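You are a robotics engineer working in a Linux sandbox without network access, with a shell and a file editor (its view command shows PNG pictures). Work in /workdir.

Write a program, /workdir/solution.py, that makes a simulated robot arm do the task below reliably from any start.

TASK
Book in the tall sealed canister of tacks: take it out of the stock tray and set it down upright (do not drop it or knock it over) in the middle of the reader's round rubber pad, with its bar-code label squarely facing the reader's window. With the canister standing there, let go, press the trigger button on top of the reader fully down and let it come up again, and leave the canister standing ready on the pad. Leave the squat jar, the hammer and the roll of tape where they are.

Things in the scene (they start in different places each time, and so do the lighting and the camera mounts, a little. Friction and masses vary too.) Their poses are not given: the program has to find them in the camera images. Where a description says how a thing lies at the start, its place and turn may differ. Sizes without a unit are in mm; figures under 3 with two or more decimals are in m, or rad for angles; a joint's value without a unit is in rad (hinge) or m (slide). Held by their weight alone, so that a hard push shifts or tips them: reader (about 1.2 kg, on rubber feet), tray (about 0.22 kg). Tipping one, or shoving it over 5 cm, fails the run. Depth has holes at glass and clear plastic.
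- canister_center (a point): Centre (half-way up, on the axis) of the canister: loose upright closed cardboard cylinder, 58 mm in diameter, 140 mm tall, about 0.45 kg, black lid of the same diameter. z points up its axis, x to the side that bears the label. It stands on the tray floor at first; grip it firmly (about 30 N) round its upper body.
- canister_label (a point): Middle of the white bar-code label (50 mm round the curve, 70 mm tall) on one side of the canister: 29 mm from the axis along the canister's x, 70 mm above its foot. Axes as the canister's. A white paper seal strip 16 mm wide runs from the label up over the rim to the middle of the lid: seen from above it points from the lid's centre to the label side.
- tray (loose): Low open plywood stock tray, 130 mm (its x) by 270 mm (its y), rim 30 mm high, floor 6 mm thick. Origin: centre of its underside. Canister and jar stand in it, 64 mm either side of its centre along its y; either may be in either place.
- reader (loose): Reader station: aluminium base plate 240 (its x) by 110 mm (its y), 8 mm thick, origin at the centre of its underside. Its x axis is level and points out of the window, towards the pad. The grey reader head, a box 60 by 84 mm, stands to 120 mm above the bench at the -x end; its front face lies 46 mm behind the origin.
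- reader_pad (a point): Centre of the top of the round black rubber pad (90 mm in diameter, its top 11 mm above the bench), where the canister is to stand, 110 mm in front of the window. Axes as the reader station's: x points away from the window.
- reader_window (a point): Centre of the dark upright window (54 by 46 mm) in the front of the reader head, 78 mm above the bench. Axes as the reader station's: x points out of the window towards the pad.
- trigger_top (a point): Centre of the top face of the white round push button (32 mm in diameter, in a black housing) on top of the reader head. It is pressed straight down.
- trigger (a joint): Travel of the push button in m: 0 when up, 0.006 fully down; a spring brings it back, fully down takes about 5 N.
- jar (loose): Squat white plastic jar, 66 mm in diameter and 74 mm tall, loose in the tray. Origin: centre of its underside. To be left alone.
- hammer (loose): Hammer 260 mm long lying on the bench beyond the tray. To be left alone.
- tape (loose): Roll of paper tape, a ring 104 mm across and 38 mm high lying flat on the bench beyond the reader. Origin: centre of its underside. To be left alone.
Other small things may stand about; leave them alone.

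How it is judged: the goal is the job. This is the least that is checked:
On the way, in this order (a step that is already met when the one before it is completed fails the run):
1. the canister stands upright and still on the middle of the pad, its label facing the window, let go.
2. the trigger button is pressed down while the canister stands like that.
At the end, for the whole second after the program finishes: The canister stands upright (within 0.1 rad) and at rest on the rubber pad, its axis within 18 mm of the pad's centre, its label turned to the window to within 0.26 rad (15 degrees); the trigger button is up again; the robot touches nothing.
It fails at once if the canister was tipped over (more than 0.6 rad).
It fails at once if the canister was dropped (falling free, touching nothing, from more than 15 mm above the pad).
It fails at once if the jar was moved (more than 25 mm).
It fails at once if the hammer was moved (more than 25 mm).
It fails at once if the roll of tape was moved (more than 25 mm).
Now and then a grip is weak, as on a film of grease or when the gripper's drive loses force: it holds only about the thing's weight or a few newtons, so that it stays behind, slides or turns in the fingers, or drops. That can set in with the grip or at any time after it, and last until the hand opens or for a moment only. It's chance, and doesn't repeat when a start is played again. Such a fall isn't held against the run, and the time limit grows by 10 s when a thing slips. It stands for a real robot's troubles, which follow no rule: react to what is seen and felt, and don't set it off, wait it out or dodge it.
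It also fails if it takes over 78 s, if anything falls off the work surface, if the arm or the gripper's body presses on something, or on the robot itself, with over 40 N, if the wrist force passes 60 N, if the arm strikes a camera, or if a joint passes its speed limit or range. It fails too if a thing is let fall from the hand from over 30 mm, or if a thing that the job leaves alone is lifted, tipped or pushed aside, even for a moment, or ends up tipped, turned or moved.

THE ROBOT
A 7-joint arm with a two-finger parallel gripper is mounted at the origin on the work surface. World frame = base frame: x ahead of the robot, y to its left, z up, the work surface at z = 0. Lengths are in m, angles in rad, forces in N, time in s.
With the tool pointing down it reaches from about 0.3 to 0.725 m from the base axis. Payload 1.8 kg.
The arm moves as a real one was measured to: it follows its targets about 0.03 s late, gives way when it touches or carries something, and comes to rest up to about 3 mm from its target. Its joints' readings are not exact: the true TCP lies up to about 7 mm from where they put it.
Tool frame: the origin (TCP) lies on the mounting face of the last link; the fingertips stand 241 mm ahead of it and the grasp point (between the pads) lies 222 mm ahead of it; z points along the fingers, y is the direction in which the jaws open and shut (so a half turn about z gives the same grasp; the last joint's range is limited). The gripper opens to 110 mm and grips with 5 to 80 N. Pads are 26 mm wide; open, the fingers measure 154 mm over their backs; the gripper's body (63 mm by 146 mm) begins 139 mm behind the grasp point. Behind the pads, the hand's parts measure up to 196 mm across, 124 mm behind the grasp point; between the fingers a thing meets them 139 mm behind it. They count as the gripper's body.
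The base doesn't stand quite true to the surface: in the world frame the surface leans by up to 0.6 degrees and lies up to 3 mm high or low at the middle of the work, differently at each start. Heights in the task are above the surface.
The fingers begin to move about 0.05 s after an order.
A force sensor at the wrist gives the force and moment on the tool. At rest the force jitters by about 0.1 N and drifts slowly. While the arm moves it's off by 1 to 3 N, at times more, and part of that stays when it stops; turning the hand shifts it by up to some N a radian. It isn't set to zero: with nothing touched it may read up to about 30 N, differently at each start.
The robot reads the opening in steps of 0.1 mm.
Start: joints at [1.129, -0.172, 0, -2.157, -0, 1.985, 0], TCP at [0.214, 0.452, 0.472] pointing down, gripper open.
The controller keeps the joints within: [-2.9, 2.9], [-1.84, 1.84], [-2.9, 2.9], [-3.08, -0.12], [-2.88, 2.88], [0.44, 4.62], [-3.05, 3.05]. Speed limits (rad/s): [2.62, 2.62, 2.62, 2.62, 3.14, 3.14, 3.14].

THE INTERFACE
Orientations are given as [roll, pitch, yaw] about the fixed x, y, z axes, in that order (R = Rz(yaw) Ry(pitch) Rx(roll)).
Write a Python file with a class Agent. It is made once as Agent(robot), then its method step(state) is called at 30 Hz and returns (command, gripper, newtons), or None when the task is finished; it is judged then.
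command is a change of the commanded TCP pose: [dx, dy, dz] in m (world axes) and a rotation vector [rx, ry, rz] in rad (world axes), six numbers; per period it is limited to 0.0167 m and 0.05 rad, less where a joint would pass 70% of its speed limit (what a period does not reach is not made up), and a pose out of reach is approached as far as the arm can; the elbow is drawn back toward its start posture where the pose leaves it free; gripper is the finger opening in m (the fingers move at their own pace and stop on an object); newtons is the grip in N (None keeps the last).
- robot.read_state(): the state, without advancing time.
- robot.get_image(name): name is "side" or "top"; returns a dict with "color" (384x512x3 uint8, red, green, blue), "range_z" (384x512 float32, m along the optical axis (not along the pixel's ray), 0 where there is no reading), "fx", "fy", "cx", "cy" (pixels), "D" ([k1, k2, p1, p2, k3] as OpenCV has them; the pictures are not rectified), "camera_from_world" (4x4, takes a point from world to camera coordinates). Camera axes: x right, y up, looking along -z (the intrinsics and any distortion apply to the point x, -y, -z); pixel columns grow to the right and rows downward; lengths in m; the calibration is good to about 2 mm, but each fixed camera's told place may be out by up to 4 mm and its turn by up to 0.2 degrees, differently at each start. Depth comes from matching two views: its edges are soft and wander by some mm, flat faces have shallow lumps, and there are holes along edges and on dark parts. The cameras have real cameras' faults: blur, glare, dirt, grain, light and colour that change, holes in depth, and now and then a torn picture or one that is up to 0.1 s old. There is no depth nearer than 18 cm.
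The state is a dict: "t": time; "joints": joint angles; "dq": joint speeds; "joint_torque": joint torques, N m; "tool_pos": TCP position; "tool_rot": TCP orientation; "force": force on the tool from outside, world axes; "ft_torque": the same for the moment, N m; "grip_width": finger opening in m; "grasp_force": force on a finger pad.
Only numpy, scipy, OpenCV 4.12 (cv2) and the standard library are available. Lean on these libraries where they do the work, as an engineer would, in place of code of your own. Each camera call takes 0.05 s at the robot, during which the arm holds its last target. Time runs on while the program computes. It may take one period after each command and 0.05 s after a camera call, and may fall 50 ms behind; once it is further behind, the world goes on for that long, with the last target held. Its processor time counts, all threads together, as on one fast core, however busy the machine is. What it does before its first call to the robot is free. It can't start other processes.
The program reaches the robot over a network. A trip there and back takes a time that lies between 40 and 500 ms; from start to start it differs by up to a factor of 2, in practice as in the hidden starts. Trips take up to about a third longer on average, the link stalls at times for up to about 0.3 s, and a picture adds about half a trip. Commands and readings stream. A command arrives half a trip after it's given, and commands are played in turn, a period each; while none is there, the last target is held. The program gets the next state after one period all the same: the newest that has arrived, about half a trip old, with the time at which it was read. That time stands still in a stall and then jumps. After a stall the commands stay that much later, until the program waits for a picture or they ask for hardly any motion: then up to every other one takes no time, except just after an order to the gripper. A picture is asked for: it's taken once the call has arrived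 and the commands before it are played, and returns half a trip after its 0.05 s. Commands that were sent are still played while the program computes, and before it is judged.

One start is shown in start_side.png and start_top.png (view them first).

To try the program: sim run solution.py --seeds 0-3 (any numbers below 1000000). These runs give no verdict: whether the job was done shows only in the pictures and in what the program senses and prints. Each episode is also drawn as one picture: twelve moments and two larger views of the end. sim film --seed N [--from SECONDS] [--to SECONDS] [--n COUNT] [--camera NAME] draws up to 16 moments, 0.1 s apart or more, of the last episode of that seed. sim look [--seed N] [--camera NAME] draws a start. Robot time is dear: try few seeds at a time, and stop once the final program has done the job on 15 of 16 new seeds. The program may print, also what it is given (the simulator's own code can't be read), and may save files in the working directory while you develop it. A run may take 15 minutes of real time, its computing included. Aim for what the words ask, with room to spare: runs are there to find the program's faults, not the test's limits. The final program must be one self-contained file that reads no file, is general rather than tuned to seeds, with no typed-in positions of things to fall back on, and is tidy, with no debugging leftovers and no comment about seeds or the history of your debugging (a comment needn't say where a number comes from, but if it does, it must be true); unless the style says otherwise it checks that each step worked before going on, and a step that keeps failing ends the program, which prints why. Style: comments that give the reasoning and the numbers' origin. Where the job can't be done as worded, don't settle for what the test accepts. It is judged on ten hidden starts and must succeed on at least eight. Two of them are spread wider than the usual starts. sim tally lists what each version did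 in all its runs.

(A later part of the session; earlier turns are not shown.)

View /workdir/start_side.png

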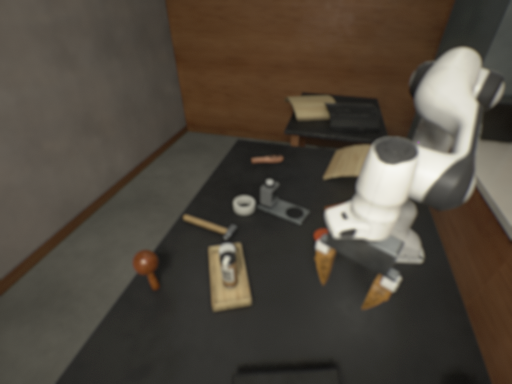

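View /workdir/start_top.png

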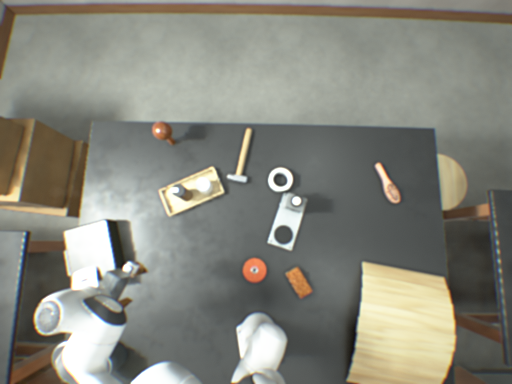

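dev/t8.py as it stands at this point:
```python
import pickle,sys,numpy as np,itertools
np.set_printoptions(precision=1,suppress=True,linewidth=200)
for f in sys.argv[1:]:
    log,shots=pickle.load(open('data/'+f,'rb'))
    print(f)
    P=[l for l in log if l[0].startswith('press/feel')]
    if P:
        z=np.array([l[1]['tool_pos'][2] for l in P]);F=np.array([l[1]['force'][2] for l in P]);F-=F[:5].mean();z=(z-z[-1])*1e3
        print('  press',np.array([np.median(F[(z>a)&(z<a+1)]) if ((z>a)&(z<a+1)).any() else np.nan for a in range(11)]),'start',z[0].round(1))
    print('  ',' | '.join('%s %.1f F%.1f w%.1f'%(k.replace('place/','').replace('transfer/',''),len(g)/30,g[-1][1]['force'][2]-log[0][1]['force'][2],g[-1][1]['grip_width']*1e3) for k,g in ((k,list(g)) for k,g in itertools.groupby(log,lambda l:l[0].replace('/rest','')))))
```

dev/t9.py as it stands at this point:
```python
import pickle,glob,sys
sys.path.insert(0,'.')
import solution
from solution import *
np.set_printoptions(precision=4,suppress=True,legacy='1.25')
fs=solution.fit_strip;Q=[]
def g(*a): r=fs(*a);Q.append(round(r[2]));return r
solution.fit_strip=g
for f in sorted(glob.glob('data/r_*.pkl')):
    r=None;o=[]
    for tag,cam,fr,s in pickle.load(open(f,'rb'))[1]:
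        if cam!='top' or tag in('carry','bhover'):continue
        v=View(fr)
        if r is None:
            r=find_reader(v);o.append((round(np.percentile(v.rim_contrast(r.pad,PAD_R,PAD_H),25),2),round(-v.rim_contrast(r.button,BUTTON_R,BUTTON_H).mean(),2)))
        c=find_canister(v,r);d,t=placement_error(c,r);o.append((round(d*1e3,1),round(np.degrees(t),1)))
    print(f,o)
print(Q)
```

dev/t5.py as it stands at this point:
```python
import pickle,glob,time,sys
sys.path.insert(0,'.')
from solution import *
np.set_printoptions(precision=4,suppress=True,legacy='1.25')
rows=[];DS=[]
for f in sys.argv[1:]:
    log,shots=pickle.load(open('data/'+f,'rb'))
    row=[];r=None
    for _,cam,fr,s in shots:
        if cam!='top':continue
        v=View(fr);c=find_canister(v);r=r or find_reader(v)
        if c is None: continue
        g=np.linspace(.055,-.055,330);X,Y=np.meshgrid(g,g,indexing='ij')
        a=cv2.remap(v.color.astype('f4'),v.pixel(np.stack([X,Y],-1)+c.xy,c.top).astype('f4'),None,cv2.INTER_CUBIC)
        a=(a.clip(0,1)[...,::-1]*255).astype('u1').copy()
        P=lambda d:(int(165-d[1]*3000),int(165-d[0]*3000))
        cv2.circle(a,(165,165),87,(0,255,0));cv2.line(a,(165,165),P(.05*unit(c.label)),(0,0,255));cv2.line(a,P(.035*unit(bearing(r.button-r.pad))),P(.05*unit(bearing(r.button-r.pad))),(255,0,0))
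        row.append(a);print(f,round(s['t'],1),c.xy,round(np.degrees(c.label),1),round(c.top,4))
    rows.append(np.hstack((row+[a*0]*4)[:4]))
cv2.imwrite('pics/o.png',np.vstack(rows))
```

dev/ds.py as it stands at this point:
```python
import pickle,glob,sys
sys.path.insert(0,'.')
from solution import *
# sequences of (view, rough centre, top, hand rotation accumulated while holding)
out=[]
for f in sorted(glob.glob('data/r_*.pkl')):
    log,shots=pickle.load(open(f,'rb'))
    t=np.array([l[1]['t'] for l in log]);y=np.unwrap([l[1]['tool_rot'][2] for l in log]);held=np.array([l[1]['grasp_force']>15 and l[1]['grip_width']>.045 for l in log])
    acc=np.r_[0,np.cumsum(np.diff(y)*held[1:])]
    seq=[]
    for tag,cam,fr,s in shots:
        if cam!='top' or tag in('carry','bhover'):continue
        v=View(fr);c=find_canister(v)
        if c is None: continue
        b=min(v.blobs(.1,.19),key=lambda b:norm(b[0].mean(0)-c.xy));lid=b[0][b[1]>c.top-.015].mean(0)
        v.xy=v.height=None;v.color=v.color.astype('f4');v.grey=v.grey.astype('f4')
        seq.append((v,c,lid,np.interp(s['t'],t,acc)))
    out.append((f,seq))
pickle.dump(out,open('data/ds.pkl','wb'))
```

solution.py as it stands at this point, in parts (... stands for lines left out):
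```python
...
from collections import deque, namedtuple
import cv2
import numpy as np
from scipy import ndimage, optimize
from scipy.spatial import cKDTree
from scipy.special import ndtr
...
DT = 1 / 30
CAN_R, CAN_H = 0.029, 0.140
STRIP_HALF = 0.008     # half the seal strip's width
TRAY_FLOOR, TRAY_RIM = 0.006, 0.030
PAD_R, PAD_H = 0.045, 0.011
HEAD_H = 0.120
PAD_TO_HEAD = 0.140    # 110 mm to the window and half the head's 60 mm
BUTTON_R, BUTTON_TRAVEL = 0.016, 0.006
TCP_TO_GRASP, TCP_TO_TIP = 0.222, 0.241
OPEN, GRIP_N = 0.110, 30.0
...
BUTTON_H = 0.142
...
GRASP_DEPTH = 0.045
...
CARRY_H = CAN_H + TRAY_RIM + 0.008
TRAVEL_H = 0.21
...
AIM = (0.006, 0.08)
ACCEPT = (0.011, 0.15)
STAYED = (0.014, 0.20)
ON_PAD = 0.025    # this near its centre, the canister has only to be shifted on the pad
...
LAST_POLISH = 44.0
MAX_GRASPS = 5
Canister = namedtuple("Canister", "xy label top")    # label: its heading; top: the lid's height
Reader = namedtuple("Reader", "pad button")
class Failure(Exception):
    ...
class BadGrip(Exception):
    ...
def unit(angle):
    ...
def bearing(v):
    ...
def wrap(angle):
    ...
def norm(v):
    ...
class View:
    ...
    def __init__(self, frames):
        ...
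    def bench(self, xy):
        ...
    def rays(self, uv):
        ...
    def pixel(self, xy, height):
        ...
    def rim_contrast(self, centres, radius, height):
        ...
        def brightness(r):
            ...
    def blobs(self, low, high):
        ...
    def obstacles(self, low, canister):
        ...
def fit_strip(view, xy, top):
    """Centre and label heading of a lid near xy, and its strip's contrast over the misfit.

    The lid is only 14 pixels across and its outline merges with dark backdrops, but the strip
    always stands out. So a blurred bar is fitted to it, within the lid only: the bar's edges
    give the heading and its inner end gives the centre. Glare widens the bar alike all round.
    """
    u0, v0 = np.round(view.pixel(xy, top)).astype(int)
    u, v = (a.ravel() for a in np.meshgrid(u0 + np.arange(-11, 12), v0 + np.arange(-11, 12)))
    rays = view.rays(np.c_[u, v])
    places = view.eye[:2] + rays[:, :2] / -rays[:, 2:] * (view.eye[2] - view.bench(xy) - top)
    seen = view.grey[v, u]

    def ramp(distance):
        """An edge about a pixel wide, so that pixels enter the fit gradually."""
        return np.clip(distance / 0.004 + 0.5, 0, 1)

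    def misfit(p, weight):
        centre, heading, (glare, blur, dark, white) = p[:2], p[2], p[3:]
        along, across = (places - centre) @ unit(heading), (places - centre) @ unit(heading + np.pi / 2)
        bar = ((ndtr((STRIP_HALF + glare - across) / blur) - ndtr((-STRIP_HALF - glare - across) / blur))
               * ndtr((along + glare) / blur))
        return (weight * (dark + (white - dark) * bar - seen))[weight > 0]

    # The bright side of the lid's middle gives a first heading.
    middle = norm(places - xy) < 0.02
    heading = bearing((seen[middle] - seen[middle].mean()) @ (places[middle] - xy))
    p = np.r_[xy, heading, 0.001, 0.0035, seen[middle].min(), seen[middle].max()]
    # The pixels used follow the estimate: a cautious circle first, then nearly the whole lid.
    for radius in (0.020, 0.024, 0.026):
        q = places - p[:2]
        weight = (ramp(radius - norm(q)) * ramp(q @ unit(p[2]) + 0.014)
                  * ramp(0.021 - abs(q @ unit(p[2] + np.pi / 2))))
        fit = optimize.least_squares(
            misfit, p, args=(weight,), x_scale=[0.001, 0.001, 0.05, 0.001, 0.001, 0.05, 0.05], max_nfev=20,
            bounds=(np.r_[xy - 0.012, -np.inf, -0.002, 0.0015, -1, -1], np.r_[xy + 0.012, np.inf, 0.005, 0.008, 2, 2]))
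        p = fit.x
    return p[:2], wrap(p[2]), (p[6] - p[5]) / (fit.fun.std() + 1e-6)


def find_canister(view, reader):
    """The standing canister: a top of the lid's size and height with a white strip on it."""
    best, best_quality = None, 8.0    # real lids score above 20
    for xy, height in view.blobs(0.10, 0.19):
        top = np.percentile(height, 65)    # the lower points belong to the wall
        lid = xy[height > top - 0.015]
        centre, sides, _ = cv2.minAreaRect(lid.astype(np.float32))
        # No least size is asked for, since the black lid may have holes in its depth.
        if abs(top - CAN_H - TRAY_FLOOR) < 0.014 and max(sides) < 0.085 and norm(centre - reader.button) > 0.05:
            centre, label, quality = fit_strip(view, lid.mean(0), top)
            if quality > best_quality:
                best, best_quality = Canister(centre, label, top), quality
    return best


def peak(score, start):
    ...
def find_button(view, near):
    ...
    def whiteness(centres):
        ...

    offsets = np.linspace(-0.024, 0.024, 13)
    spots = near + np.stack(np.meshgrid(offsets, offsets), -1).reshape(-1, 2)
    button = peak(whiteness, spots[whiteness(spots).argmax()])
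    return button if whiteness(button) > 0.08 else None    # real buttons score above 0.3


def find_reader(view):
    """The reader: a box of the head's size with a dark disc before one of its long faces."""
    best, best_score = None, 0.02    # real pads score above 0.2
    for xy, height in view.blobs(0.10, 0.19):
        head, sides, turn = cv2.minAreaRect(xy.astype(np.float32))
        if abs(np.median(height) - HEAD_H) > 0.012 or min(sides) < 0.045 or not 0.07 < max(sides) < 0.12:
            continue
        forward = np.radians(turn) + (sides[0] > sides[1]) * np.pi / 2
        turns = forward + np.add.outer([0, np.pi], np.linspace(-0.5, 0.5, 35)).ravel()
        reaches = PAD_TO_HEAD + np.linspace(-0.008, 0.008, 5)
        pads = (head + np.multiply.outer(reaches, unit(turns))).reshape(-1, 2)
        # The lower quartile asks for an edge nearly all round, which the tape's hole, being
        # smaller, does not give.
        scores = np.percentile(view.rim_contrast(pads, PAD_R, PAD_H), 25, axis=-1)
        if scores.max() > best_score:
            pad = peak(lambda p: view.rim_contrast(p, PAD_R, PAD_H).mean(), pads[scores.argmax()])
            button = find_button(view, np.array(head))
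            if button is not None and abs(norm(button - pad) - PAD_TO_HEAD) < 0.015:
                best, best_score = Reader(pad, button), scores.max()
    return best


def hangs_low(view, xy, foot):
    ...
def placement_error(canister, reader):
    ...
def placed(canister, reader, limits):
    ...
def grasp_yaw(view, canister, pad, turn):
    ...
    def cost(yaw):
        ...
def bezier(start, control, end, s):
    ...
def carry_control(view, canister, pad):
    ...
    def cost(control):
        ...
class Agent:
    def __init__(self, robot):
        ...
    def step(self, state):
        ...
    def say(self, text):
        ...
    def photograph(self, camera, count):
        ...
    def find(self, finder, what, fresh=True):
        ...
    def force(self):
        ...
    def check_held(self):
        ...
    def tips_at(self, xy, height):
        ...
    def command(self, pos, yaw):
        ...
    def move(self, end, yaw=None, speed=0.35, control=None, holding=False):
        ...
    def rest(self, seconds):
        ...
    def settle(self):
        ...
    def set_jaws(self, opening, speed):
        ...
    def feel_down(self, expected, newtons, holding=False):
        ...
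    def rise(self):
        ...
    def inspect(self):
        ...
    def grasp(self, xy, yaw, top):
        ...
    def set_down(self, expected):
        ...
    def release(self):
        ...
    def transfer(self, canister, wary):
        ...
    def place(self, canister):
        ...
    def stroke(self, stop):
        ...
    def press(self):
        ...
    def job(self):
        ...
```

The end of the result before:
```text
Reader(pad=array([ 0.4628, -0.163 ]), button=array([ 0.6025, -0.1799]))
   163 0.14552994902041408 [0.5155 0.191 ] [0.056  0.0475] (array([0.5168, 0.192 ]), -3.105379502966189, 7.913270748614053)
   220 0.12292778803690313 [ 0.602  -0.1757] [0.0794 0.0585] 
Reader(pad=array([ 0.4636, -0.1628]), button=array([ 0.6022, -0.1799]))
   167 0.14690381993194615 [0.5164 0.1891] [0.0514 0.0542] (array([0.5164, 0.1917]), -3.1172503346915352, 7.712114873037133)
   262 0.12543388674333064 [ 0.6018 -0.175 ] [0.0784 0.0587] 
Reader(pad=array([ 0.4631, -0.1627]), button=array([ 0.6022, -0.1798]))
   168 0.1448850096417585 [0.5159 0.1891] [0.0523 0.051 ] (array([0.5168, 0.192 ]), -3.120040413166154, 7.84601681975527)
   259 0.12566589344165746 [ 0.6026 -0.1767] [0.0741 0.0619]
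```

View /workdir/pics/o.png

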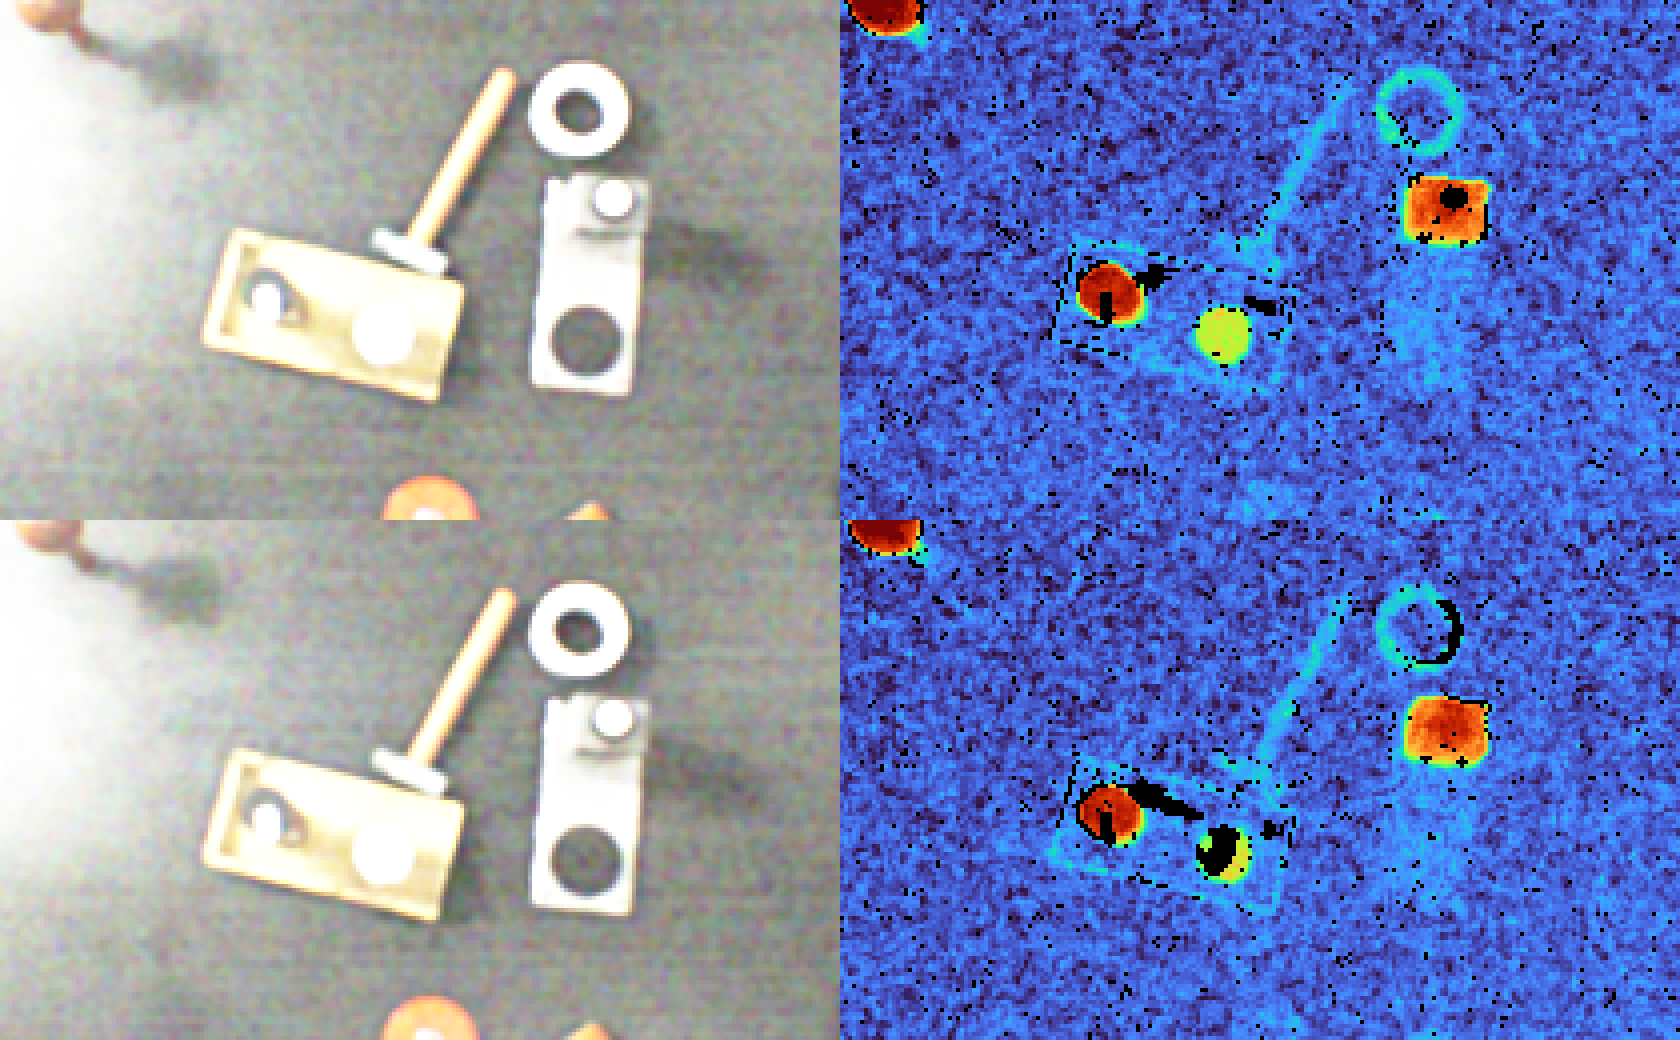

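```bash
cd /workdir; for s in $(seq 20 39); do sim look --seed $s --camera top >/dev/null; done; sim look --seed 40 --camera top; ls pics | head -60
```

```text
picture: /workdir/pics/look_21.png
S.png
T.png
film_13_3.png
film_13_4.png
film_13_5.png
film_13_6.png
film_19_10.png
film_19_11.png
film_19_12.png
film_19_7.png
film_19_8.png
film_9_0.png
film_9_1.png
film_9_2.png
look_1.png
look_10.png
look_11.png
look_12.png
look_13.png
look_14.png
look_15.png
look_16.png
look_17.png
look_18.png
look_19.png
look_2.png
look_20.png
look_21.png
look_3.png
look_4.png
look_5.png
look_6.png
look_7.png
look_8.png
look_9.png
o.png
z0a.png
z0b.png
z1.png
```

```bash
cd /workdir; python3 - <<'E'
import cv2,numpy as np
L=[cv2.imread(f'pics/look_{i}.png') for i in range(1,21)];print(L[0].shape)
L=[cv2.resize(cv2.resize(a,(512,384))[115:305,130:380],(400,304),interpolation=cv2.INTER_CUBIC) for a in L]
cv2.imwrite('pics/o.png',np.vstack([np.hstack(L[i:i+4]) for i in range(0,20,4)]))
E
```

View /workdir/pics/o.png

```text
(384, 512, 3)
```

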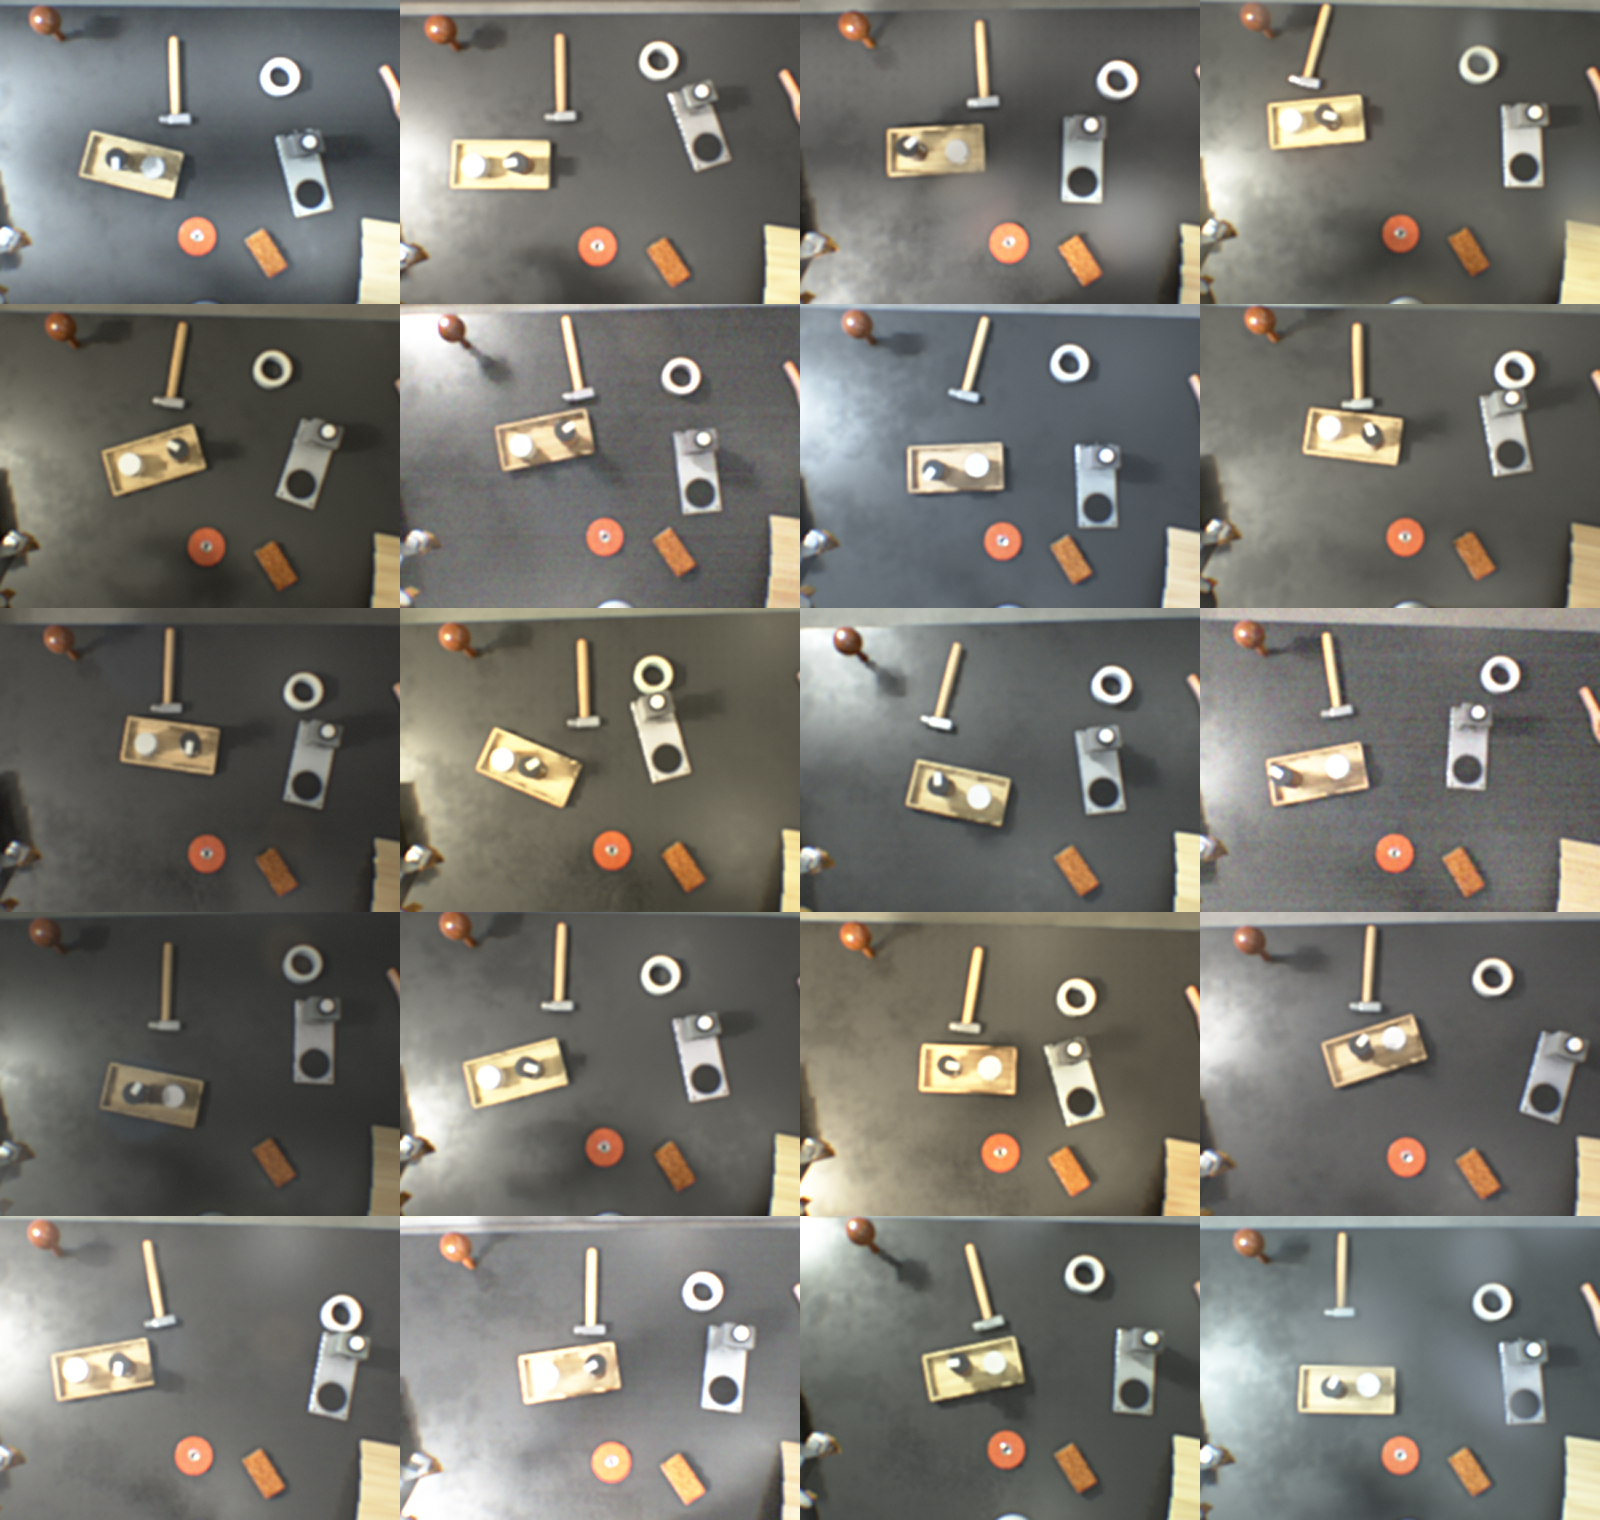

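```bash
cd /workdir; python3 - <<'E'
s=open('solution.py').read()
def R(a,b):
    global s
    assert s.count(a)==1,(s.count(a),a)
    s=s.replace(a,b)
R("""    # The pixels used follow the estimate: a cautious circle first, then nearly the whole lid.
    for radius in (0.020, 0.024, 0.026):
        q = places - p[:2]
        weight = (ramp(radius - norm(q)) * ramp""","""    # The pixels used follow the estimate: a cautious circle first, then nearly the whole lid,
    # less what the glare of a bright backdrop eats from its edge.
    for radius in (0.021, 0.025, 0.027):
        q = places - p[:2]
        weight = (ramp(radius - max(p[3], 0) - norm(q)) * ramp""")
R("""        fit = optimize.least_squares(
            misfit, p, args=(weight,), x_scale=[0.001, 0.001, 0.05, 0.001, 0.001, 0.05, 0.05], max_nfev=20,
            bounds=(np.r_[xy - 0.012, -np.inf, -0.002, 0.0015, -1, -1], np.r_[xy + 0.012, np.inf, 0.005, 0.008, 2, 2]))
""","""        fit = optimize.least_squares(misfit, p, args=(weight,), bounds=bounds, max_nfev=20,
                                     x_scale=[0.001, 0.001, 0.05, 0.001, 0.001, 0.05, 0.05])
""")
R("""seen[middle].max()]
""","""seen[middle].max()]
    bounds = np.r_[xy - 0.012, -np.inf, -0.002, 0.0015, -1, -1], np.r_[xy + 0.012, np.inf, 0.006, 0.008, 2, 2]
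""")
R("None, 8.0    # real lids score above 20","None, 3.0    # real lids score above 20, or about 8 in heavy glare")
i,j=s.index("def peak"),s.index("def find_reader")
s=s[:i]+'''def fit_disc(view, centre, radius, height, sign):
    """Centre and contrast of a dark (sign 1) or white (-1) disc. Glare changes its radius."""
    def loss(p):
        return -sign * view.rim_contrast(p[:2], p[2], height).mean()

    start = np.r_[centre, radius]
    options = dict(initial_simplex=np.vstack([start, start + 0.002 * np.eye(3)]), xatol=1e-4, fatol=1e-3)
    fit = optimize.minimize(loss, start, method="Nelder-Mead", options=options)
    return fit.x[:2], -fit.fun


def find_button(view, near):
    """Centre of the white disc within 24 mm of `near`."""
    offsets = np.linspace(-0.024, 0.024, 13)
    spots = near + np.stack(np.meshgrid(offsets, offsets), -1).reshape(-1, 2)
    # White things look a little larger than they are.
    radius = BUTTON_R + 0.002
    spot = spots[view.rim_contrast(spots, radius, BUTTON_H).mean(-1).argmin()]
    button, contrast = fit_disc(view, spot, radius, BUTTON_H, -1)
    return button if contrast > 0.06 else None    # real buttons score several times that


'''+s[j:]
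R("None, 0.02    # real pads score above 0.2","None, 0.02    # real pads score several times that")
R("np.percentile(view.rim_contrast(pads, PAD_R, PAD_H), 25","np.percentile(view.rim_contrast(pads, PAD_R - 0.001, PAD_H), 25")
R("pad = peak(lambda p: view.rim_contrast(p, PAD_R, PAD_H).mean(), pads[scores.argmax()])","pad, _ = fit_disc(view, pads[scores.argmax()], PAD_R, PAD_H, 1)")
open('solution.py','w').write(s)
E
cat > dev/t9.py <<'E'
import pickle,glob,sys
sys.path.insert(0,'.')
import solution
from solution import *
np.set_printoptions(precision=1,suppress=True,legacy='1.25',linewidth=200)
fs=solution.fit_strip;Q=[]
def g(*a): r=fs(*a);Q.append(round(r[2]));return r
solution.fit_strip=g
fd=solution.fit_disc
def g2(*a): r=fd(*a);Q.append(round(r[1],2));return r
solution.fit_disc=g2
def alter(fr,gain):
    return [dict(f,color=(np.clip(f['color']*gain+np.random.randn(384,512,1)*3*(gain!=1),0,255)).astype('u1')) for f in fr]
for f in sorted(glob.glob('data/r_*.pkl')):
    log,shots=pickle.load(open(f,'rb'))
    t=np.array([l[1]['t'] for l in log])+np.arange(len(log))*1e-7;y=np.unwrap([l[1]['tool_rot'][2] for l in log]);held=np.array([l[1]['grasp_force']>15 and l[1]['grip_width']>.045 for l in log]);acc=np.r_[0,np.cumsum(np.diff(y)*held[1:])]
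    for gain in (1,.35,1.5):
      r=None;o=[];A=[];Q.clear()
      for tag,cam,fr,s in shots:
        if cam!='top' or tag in('carry','bhover'):continue
        v=View(alter(fr,gain))
        r=r or find_reader(v)
        c=r and find_canister(v,r)
        if c is None:o.append(None);continue
        d,tn=placement_error(c,r);o.append((round(d*1e3,1),round(np.degrees(tn),1)));A.append(c.label-np.interp(s['t'],t,acc))
      print(f[5:13],gain,o,np.degrees(wrap(np.diff(A))),Q)
E
python3 dev/t9.py
```

```text
r_-0.207 1 [(620.6, -84.6), (3.2, -1.4), (3.1, -1.7)] [1.8 0.3] [0.37, 0.38, 67, 60, 62]
r_-0.207 0.35 [(620.9, -84.3), (3.0, -1.1), (3.4, -1.2)] [1.8 0.2] [0.13, 0.13, 25, 21, 22]
r_-0.207 1.5 [(621.0, -84.4), (3.1, -1.2), (3.0, -1.4)] [1.8 0.2] [0.55, 0.51, 31, 52, 51]
r_-0.453 1 [(477.6, -53.2), (5.4, 0.6)] [-1.3] [0.3, 0.48, 41, 68]
r_-0.453 0.35 [(477.6, -53.1), (5.5, 1.0)] [-1.5] [0.11, 0.17, 32, 29]
r_-0.453 1.5 [(478.0, -53.9), (5.8, 0.6)] [-1.9] [0.45, 0.43, 18, 26]
r_-13.75 1 [(394.2, -9.5), (5.4, 7.5), (1.5, -1.6), (1.4, -1.6)] [-0.4 -0.7  0. ] [0.42, 0.48, 33, 38, 47, 59]
r_-13.75 0.35 [(394.3, -10.2), (5.2, 7.4), (1.3, -1.6), (1.4, -0.9)] [-0.9 -0.7 -0.7] [0.15, 0.17, 24, 24, 27, 31]
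r_-13.75 1.5 [(395.4, -9.4), (5.7, 9.8), (1.5, -0.4), (0.8, -1.0)] [-2.6  0.5  0.6] [0.53, 0.35, 16, 15, 19, 19]
r_-6.170 1 [(359.7, 164.0), (359.4, 163.8), (359.6, 165.8)] [ 0.2 -1.9] [0.42, 0.29, 11, 11, 12]
r_-6.170 0.35 [(358.8, 167.9), (359.1, 164.6), (359.5, 165.3)] [ 3.3 -0.6] [0.15, 0.1, 10, 9, 9]
r_-6.170 1.5 [None, None, None] [] [0.27, 0.13, 0.26, 0.13, 0.27, 0.14]
r_-6.243 1 [(452.8, 50.3), (5.9, -2.4), (1.9, -1.0), (2.0, -1.3)] [ 1.5 -1.5  0.3] [0.43, 0.48, 33, 51, 42, 51]
r_-6.243 0.35 [(452.8, 51.1), (6.1, -3.0), (2.4, -1.8), (2.1, -1.1)] [ 2.9 -1.4 -0.7] [0.15, 0.16, 23, 30, 26, 30]
r_-6.243 1.5 [(454.3, 52.5), (6.3, -4.1), (1.2, -3.5), (1.0, -2.7)] [ 5.4 -0.8 -0.8] [0.55, 0.38, 14, 19, 18, 20]
r_-9.215 1 [(561.5, 6.4), (3.6, -2.8), (3.9, -2.1)] [ 0.1 -0.7] [0.31, 0.35, 15, 16, 15]
r_-9.215 0.35 [(562.3, 6.3), (3.6, -5.9), (4.2, -1.0)] [ 3.2 -4.9] [0.11, 0.12, 11, 10, 10]
r_-9.215 1.5 [None, None, None] [] []
r_1.805. 1 [(353.0, -101.8), (10.0, -0.8)] [0.2] [0.31, 0.47, 37, 33]
r_1.805. 0.35 [(353.0, -101.3), (10.3, -1.5)] [1.4] [0.11, 0.17, 25, 24]
r_1.805. 1.5 [(353.2, -98.5), (10.1, -0.1)] [2.7] [0.45, 0.34, 14, 17]
r_2.773. 1 [(627.7, -162.3), (5.8, -0.5), (3.0, -9.7), (3.1, -9.8)] [-0.4  1.7  0.1] [0.43, 0.45, 23, 32, 27, 27]
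r_2.773. 0.35 [(627.4, -160.9), (5.9, -1.2), (2.9, -11.5), (2.8, -9.8)] [ 1.6  2.9 -1.7] [0.15, 0.16, 15, 21, 20, 20]
r_2.773. 1.5 [(627.7, -160.5), (6.4, -2.3), (2.8, -9.9), (2.9, -10.3)] [3.1 0.2 0.4] [0.45, 0.25, 11, 13, 13, 14]
r_3.291. 1 [(621.6, -68.3), (1.2, -0.7), (1.5, -0.6)] [-0.  -0.2] [0.45, 0.5, 18, 37, 56]
r_3.291. 0.35 [(621.4, -68.7), (1.3, -1.0), (1.6, -1.5)] [-0.2  0.5] [0.16, 0.18, 16, 23, 29]
r_3.291. 1.5 [(621.6, -66.2), (0.9, -0.1), (1.1, -0.2)] [1.5 0. ] [0.51, 0.31, 9, 16, 18]
r_3.903. 1 [(278.7, -148.9), (4.4, -2.1), (4.4, -2.3)] [0.8 0.2] [0.53, 0.48, 24, 36, 36]
r_3.903. 0.35 [(278.7, -147.8), (4.2, -2.6), (4.3, -1.1)] [ 2.4 -1.5] [0.18, 0.17, 21, 25, 24]
r_3.903. 1.5 [(278.4, -145.3), (4.5, -3.3), (4.6, -3.8)] [5.6 0.5] [0.52, 0.26, 12, 16, 16]
r_4.683. 1 [(595.5, 179.1), (8.8, -0.6), (1.5, 0.2), (1.8, -0.8)] [ 0.1 -0.1  1. ] [0.49, 0.49, 21, 33, 34, 41]
r_4.683. 0.35 [(595.4, 178.8), (8.5, -1.3), (1.2, 0.0), (1.5, -3.1)] [ 0.5 -0.6  3.2] [0.17, 0.17, 16, 23, 26, 25]
r_4.683. 1.5 [(595.7, -177.6), (8.2, -0.2), (0.4, -1.2), (0.7, -0.8)] [ 3.   1.7 -0.4] [0.53, 0.33, 13, 16, 16, 18]
r_5.555. 1 [(210.1, -70.4), (5.0, 4.5), (5.0, 4.6)] [ 0.8 -0.2] [0.39, 0.49, 24, 41, 41]
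r_5.555. 0.35 [(209.8, -71.8), (5.1, 4.7), (5.0, 5.4)] [-0.9 -0.7] [0.13, 0.18, 19, 28, 28]
r_5.555. 1.5 [(208.8, -70.0), (6.6, 3.3), (6.6, 3.4)] [ 2.3 -0.1] [0.49, 0.32, 11, 15, 16]
r_6.080. 1 [(474.3, -125.2), (474.0, -124.8)] [-0.4] [0.55, 0.47, 24, 29]
r_6.080. 0.35 [(474.8, -124.9), (474.5, -124.5)] [-0.3] [0.19, 0.16, 19, 20]
r_6.080. 1.5 [(474.3, -125.4), (474.1, -127.0)] [1.6] [0.51, 0.24, 8, 10]
```

```bash
cd /workdir; sed -i 's/# real lids score above 20, or about 8 in heavy glare/# real lids score from about 10, in heavy glare, to 60/' solution.py
cat > dev/inj.py <<'E'

_B=Agent
class Agent(_B):
    z0=None;done=False
    def step(s,st):
        c=super().step(st)
        if c is None or s.done: return c
        if s.tag()=='place/transfer/move':
            if s.z0 is None: s.z0=s.pos[2]
            if s.pos[2]-s.z0<SLIDE: return c[0],0.062,c[2]
            s.done=True
        return c
E
(cat solution.py dev/wrap.py dev/inj.py; echo SLIDE=0.022) > dev/i1.py; (cat solution.py dev/wrap.py dev/inj.py; echo SLIDE=0.08) > dev/i2.py; sim run dev/i1.py --seeds 9; sim run dev/i2.py --seeds 32
```

```text
seed 9: ran (43.98 s, 0.64 s of it while the program computed)
  peaks (forces smoothed over 0.04 s; joint_speed as a share of its limit): {'wrist_N': 16.07, 'joint_speed': 0.38}
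  printed:
      9.5 s  the canister slides in the fingers; opening the hand and looking again
     13.0 s  canister 357.0 mm from the pad's centre, label 173.6 degrees off
     31.5 s  canister 5.2 mm from the pad's centre, label -3.2 degrees off
     38.4 s  trigger pressed to its stop with 14.2 N, pushes back with 2.4 N half-way up
     41.6 s  done
    r_-6.170.pkl [ 4.16346423e-04 -1.24816885e-05]
seed 9 drawn, picture: /workdir/pics/film_20_9.png
1 run
seed 32: ran (58.66 s, 0.55 s of it while the program computed)
  peaks (forces smoothed over 0.04 s; joint_speed as a share of its limit): {'wrist_N': 13.3, 'joint_speed': 0.34}
  printed:
      7.6 s  the canister is not between the fingers; opening the hand and looking again
     10.9 s  canister 507.2 mm from the pad's centre, label 29.7 degrees off
     33.3 s  canister 9.3 mm from the pad's centre, label 1.6 degrees off
     45.8 s  canister 3.4 mm from the pad's centre, label -0.6 degrees off
     53.1 s  trigger pressed to its stop with 12.7 N, pushes back with 2.7 N half-way up
     56.3 s  done
    r_5.002.pkl [0.00161109 0.0055142 ]
seed 32 drawn, picture: /workdir/pics/film_21_32.png
1 run
```

```bash
cd /workdir; sed -i 's/c=find_canister(v);r=r or find_reader(v)/r=r or find_reader(v);c=find_canister(v,r)/; s/v.color.astype/np.median([f["color"] for f in fr],0).__truediv__(255).astype/' dev/t5.py; python3 dev/t5.py r_-6.170.pkl r_5.002.pkl r_-9.215.pkl; python3 dev/t8.py r_-6.170.pkl r_5.002.pkl
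```

View /workdir/pics/o.png

View /workdir/pics/film_20_9.png

```text
r_-6.170.pkl 0.0 [0.5163 0.1932] -170.4 0.1455
r_-6.170.pkl 13.0 [0.5164 0.1904] -180.0 0.1462
r_-6.170.pkl 31.5 [ 0.4642 -0.1574] -3.2 0.152
r_-6.170.pkl 41.6 [ 0.4643 -0.1574] -4.7 0.1505
r_5.002.pkl 0.0 [0.4025 0.2046] -32.9 0.1451
r_5.002.pkl 10.9 [0.4025 0.2047] -32.9 0.1445
r_5.002.pkl 33.3 [ 0.4782 -0.2875] -4.8 0.1508
r_5.002.pkl 45.8 [ 0.4766 -0.2988] -2.6 0.149
r_5.002.pkl 56.3 [ 0.4766 -0.2987] -3.0 0.1491
r_-9.215.pkl 0.0 [0.4875 0.2639] 1.4 0.1464
r_-9.215.pkl 20.3 [ 0.4296 -0.2909] 10.6 0.151
r_-9.215.pkl 30.2 [ 0.4291 -0.2907] 9.8 0.1518
r_-6.170.pkl
   grasp/move 3.0 F-0.2 w110.1 | grasp/settle 0.3 F-0.2 w110.1 | grasp/set_jaws 0.7 F0.6 w64.6 | grasp 0.5 F2.4 w55.7 | move 1.2 F-6.4 w55.7 | settle 0.3 F-6.1 w55.7 | set_down/feel_down 2.3 F9.3 w55.7 | set_down/move 0.2 F7.6 w55.7 | release/set_jaws 0.4 F-0.6 w61.6 | release 0.3 F-0.2 w99.1 | inspect/rise/move 0.8 F1.5 w110.1 | inspect/move 1.3 F-2.3 w110.1 | inspect/settle 0.8 F0.1 w110.1 | grasp/move 2.6 F-0.4 w110.1 | grasp/settle 0.3 F-0.3 w110.1 | grasp/set_jaws 0.7 F-0.2 w66.5 | grasp 0.5 F2.2 w55.7 | move 1.2 F-5.8 w55.7 | settle 0.3 F-6.0 w55.7 | move 4.1 F-6.5 w55.7 | settle 0.3 F-6.0 w55.7 | set_down/feel_down 3.8 F-0.4 w55.7 | set_down/move 0.2 F-0.3 w55.7 | release/set_jaws 0.4 F-0.1 w61.3 | release 0.3 F-0.1 w99.1 | inspect/rise/move 0.9 F2.0 w110.1 | inspect/move 1.2 F0.8 w110.1 | inspect/settle 0.6 F0.0 w110.1 | press/move 2.1 F-0.1 w0.4 | press/settle 0.5 F-0.3 w0.4 | press/stroke/feel_down 2.4 F15.1 w0.4 | press/stroke/move 0.6 F8.3 w0.4 | press/stroke 0.5 F2.6 w0.4 | press/move 0.4 F1.6 w0.4 | inspect/rise/move 0.5 F-2.6 w0.4 | inspect/move 1.5 F0.6 w0.4 | inspect/settle 0.7 F-0.3 w0.4 |  0.0 F-0.0 w0.4
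r_5.002.pkl
   grasp/move 3.8 F-0.5 w110.1 | grasp/settle 0.3 F0.2 w110.1 | grasp/set_jaws 0.7 F0.2 w65.6 | grasp 0.5 F-1.3 w55.8 | move 1.2 F-3.3 w62.1 | settle 0.4 F-0.0 w0.4 | release/set_jaws 0.5 F-0.1 w12.1 | release 0.5 F-0.1 w97.0 | inspect/rise/move 0.4 F-0.1 w110.1 | inspect/move 1.1 F1.3 w110.1 | inspect/settle 0.8 F0.1 w110.1 | grasp/move 2.4 F-0.2 w110.1 | grasp/settle 0.3 F0.1 w110.1 | grasp/set_jaws 0.7 F0.3 w64.6 | grasp 0.5 F-1.6 w55.8 | move 1.2 F-4.9 w55.8 | settle 0.3 F-6.1 w55.8 | move 4.2 F-6.6 w55.8 | settle 0.4 F-5.9 w55.8 | set_down/feel_down 6.7 F3.7 w55.8 | set_down/move 0.2 F4.6 w55.8 | release/set_jaws 0.4 F3.2 w55.8 | release 0.6 F0.3 w99.1 | inspect/rise/move 0.9 F0.6 w110.1 | inspect/move 1.3 F-0.5 w110.1 | inspect/settle 0.9 F0.0 w110.1 | grasp/move 2.5 F0.0 w110.1 | grasp/settle 0.4 F0.1 w110.1 | grasp/set_jaws 0.7 F-0.0 w64.6 | grasp 0.5 F1.3 w55.2 | move 0.4 F-6.7 w55.2 | settle 0.5 F-5.5 w55.2 | move 0.3 F-6.3 w55.2 | settle 0.4 F-5.8 w55.2 | set_down/feel_down 2.0 F4.2 w55.2 | set_down/move 0.2 F4.1 w55.2 | release/set_jaws 0.4 F-0.3 w60.1 | release 0.3 F0.1 w91.6 | inspect/rise/move 0.9 F-0.2 w110.1 | inspect/move 1.3 F-1.5 w110.1 | inspect/settle 0.6 F0.0 w110.1 | press/move 2.3 F1.6 w0.4 | press/settle 0.5 F0.1 w0.4 | press/stroke/feel_down 2.5 F13.0 w0.4 | press/stroke/move 0.6 F4.6 w0.4 | press/stroke 0.5 F3.3 w0.4 | press/move 0.5 F0.2 w0.4 | inspect/rise/move 0.5 F-0.5 w0.4 | inspect/move 1.6 F-0.9 w0.4 | inspect/settle 0.6 F0.4 w0.4 |  0.0 F0.1 w0.4
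```

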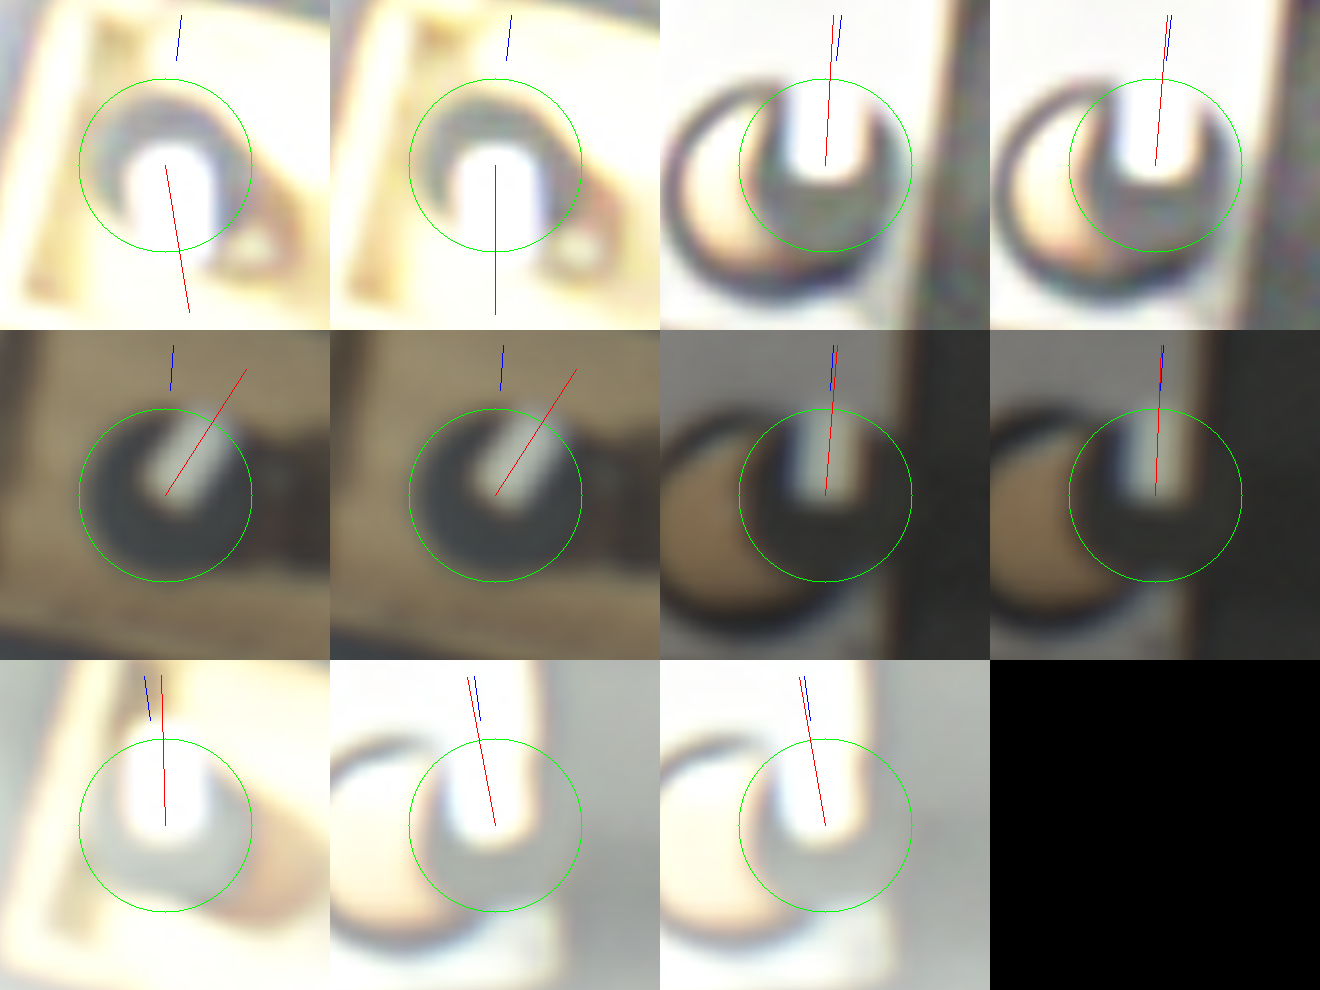

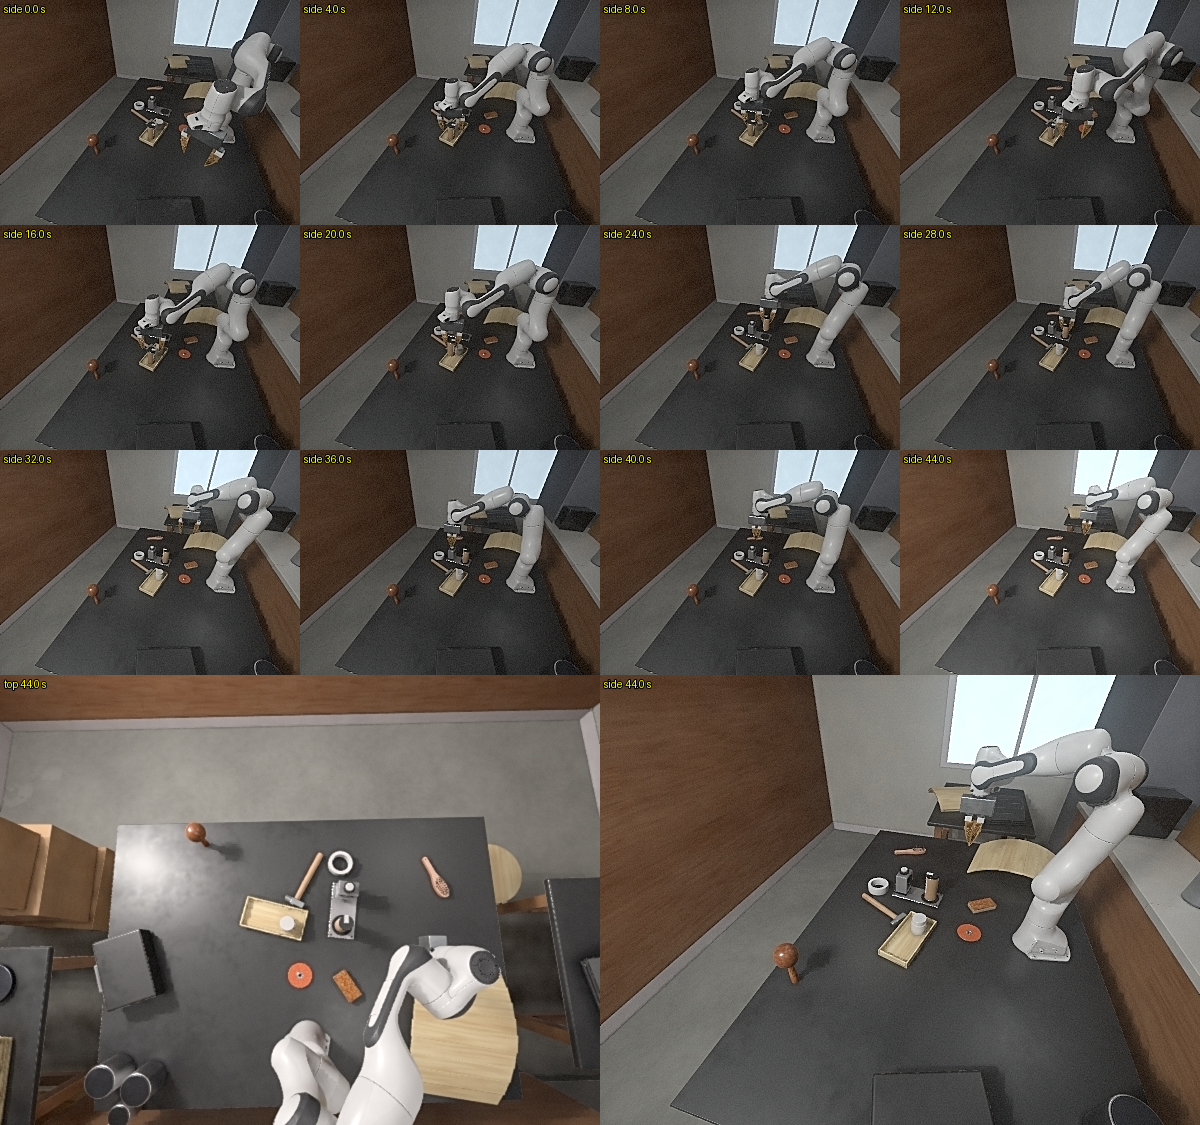

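```bash
cd /workdir; sed -i 's/v=View(fr);c=find_canister(v)/v=View(fr);r=r or find_reader(v);c=find_canister(v,r)/; s/    seq=\[\]/    seq=[];r=None/; s/v.color=v.color.astype(.f4.);//' dev/ds.py; python3 dev/ds.py
cat > dev/t11.py <<'E'
import pickle,sys,inspect
sys.path.insert(0,'.')
import solution
from solution import *
np.set_printoptions(precision=1,suppress=True,linewidth=250)
src=inspect.getsource(fit_strip);DS=pickle.load(open('data/ds.pkl','rb'))
old=src[src.index("        bar = (("):src.index("        return (weight")]
sdf="""        out = np.c_[abs(across) - STRIP_HALF, -along]
        bar = ndtr((glare - norm(np.maximum(out, 0)) - np.minimum(out.max(1), 0)) / blur)
"""
print([f[7:12] for f,_ in DS])
for nm,b in(('prod',old),('sdf',sdf)):
  for k,last in((1,.027),(.5,.027),(0,.025),(0,.026),(0,.027),(0,.029)):
    g=dict(vars(solution));exec(src.replace(old,b).replace('max(p[3], 0)','%g*max(p[3], 0)'%k).replace('0.025, 0.027','0.025, %g'%last),g)
    E=[];G=[];Q=[]
    for f,seq in DS:
        R=[g['fit_strip'](v,l,c.top) for v,c,l,acc in seq];Q+=[r[2] for r in R]
        a=np.array([r[1]-s[3] for r,s in zip(R,seq)]);e=np.degrees(wrap(np.diff(a)));E.append(e)
        if '6.170' in f or '9.215' in f:G.append(e)
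    e=np.concatenate(E);print(nm,k,last,'rms %.2f max %.1f minQ %.0f'%(np.sqrt((e**2).mean()),abs(e).max(),min(Q)),*G)
E
python3 dev/t11.py
```

```text
['-0.20', '-0.45', '-13.7', '-6.17', '-6.24', '-9.21', '1.805', '2.773', '3.291', '3.903', '4.683', '5.002', '5.555', '6.080']
prod 1 0.027 rms 1.96 max 9.5 minQ 11 [-9.5  3.1 -1.5] [ 0.1 -0.7]
prod 0.5 0.027 rms 1.83 max 8.9 minQ 10 [-8.9  3.3 -1. ] [-0.1  0. ]
prod 0 0.025 rms 1.78 max 8.4 minQ 9 [-8.4  3.5 -0.9] [0.6 0. ]
prod 0 0.026 rms 1.87 max 8.8 minQ 8 [-8.8  3.8 -0.7] [ 1.1 -0.1]
prod 0 0.027 rms 1.89 max 8.4 minQ 7 [-8.4  3.6 -0.7] [ 2.4 -0.4]
prod 0 0.029 rms 1.67 max 4.1 minQ 7 [-3.5  3.4 -0.5] [ 4.1 -0.6]
sdf 1 0.027 rms 2.23 max 9.9 minQ 12 [-9.9  4.7 -1. ] [-1.  -0.8]
sdf 0.5 0.027 rms 1.60 max 5.5 minQ 11 [-5.5  4.2 -0.8] [-0.5 -0.2]
sdf 0 0.025 rms 1.61 max 5.1 minQ 10 [-5.1  4.6 -0.8] [ 0.2 -0.2]
sdf 0 0.026 rms 1.64 max 5.2 minQ 9 [-5.2  4.8 -0.8] [ 1.  -0.2]
sdf 0 0.027 rms 1.60 max 4.5 minQ 9 [-4.5  4.4 -0.8] [ 2.1 -0. ]
sdf 0 0.029 rms 1.50 max 3.3 minQ 7 [-3.2  3.1 -0.6] [ 3.3 -0. ]
```

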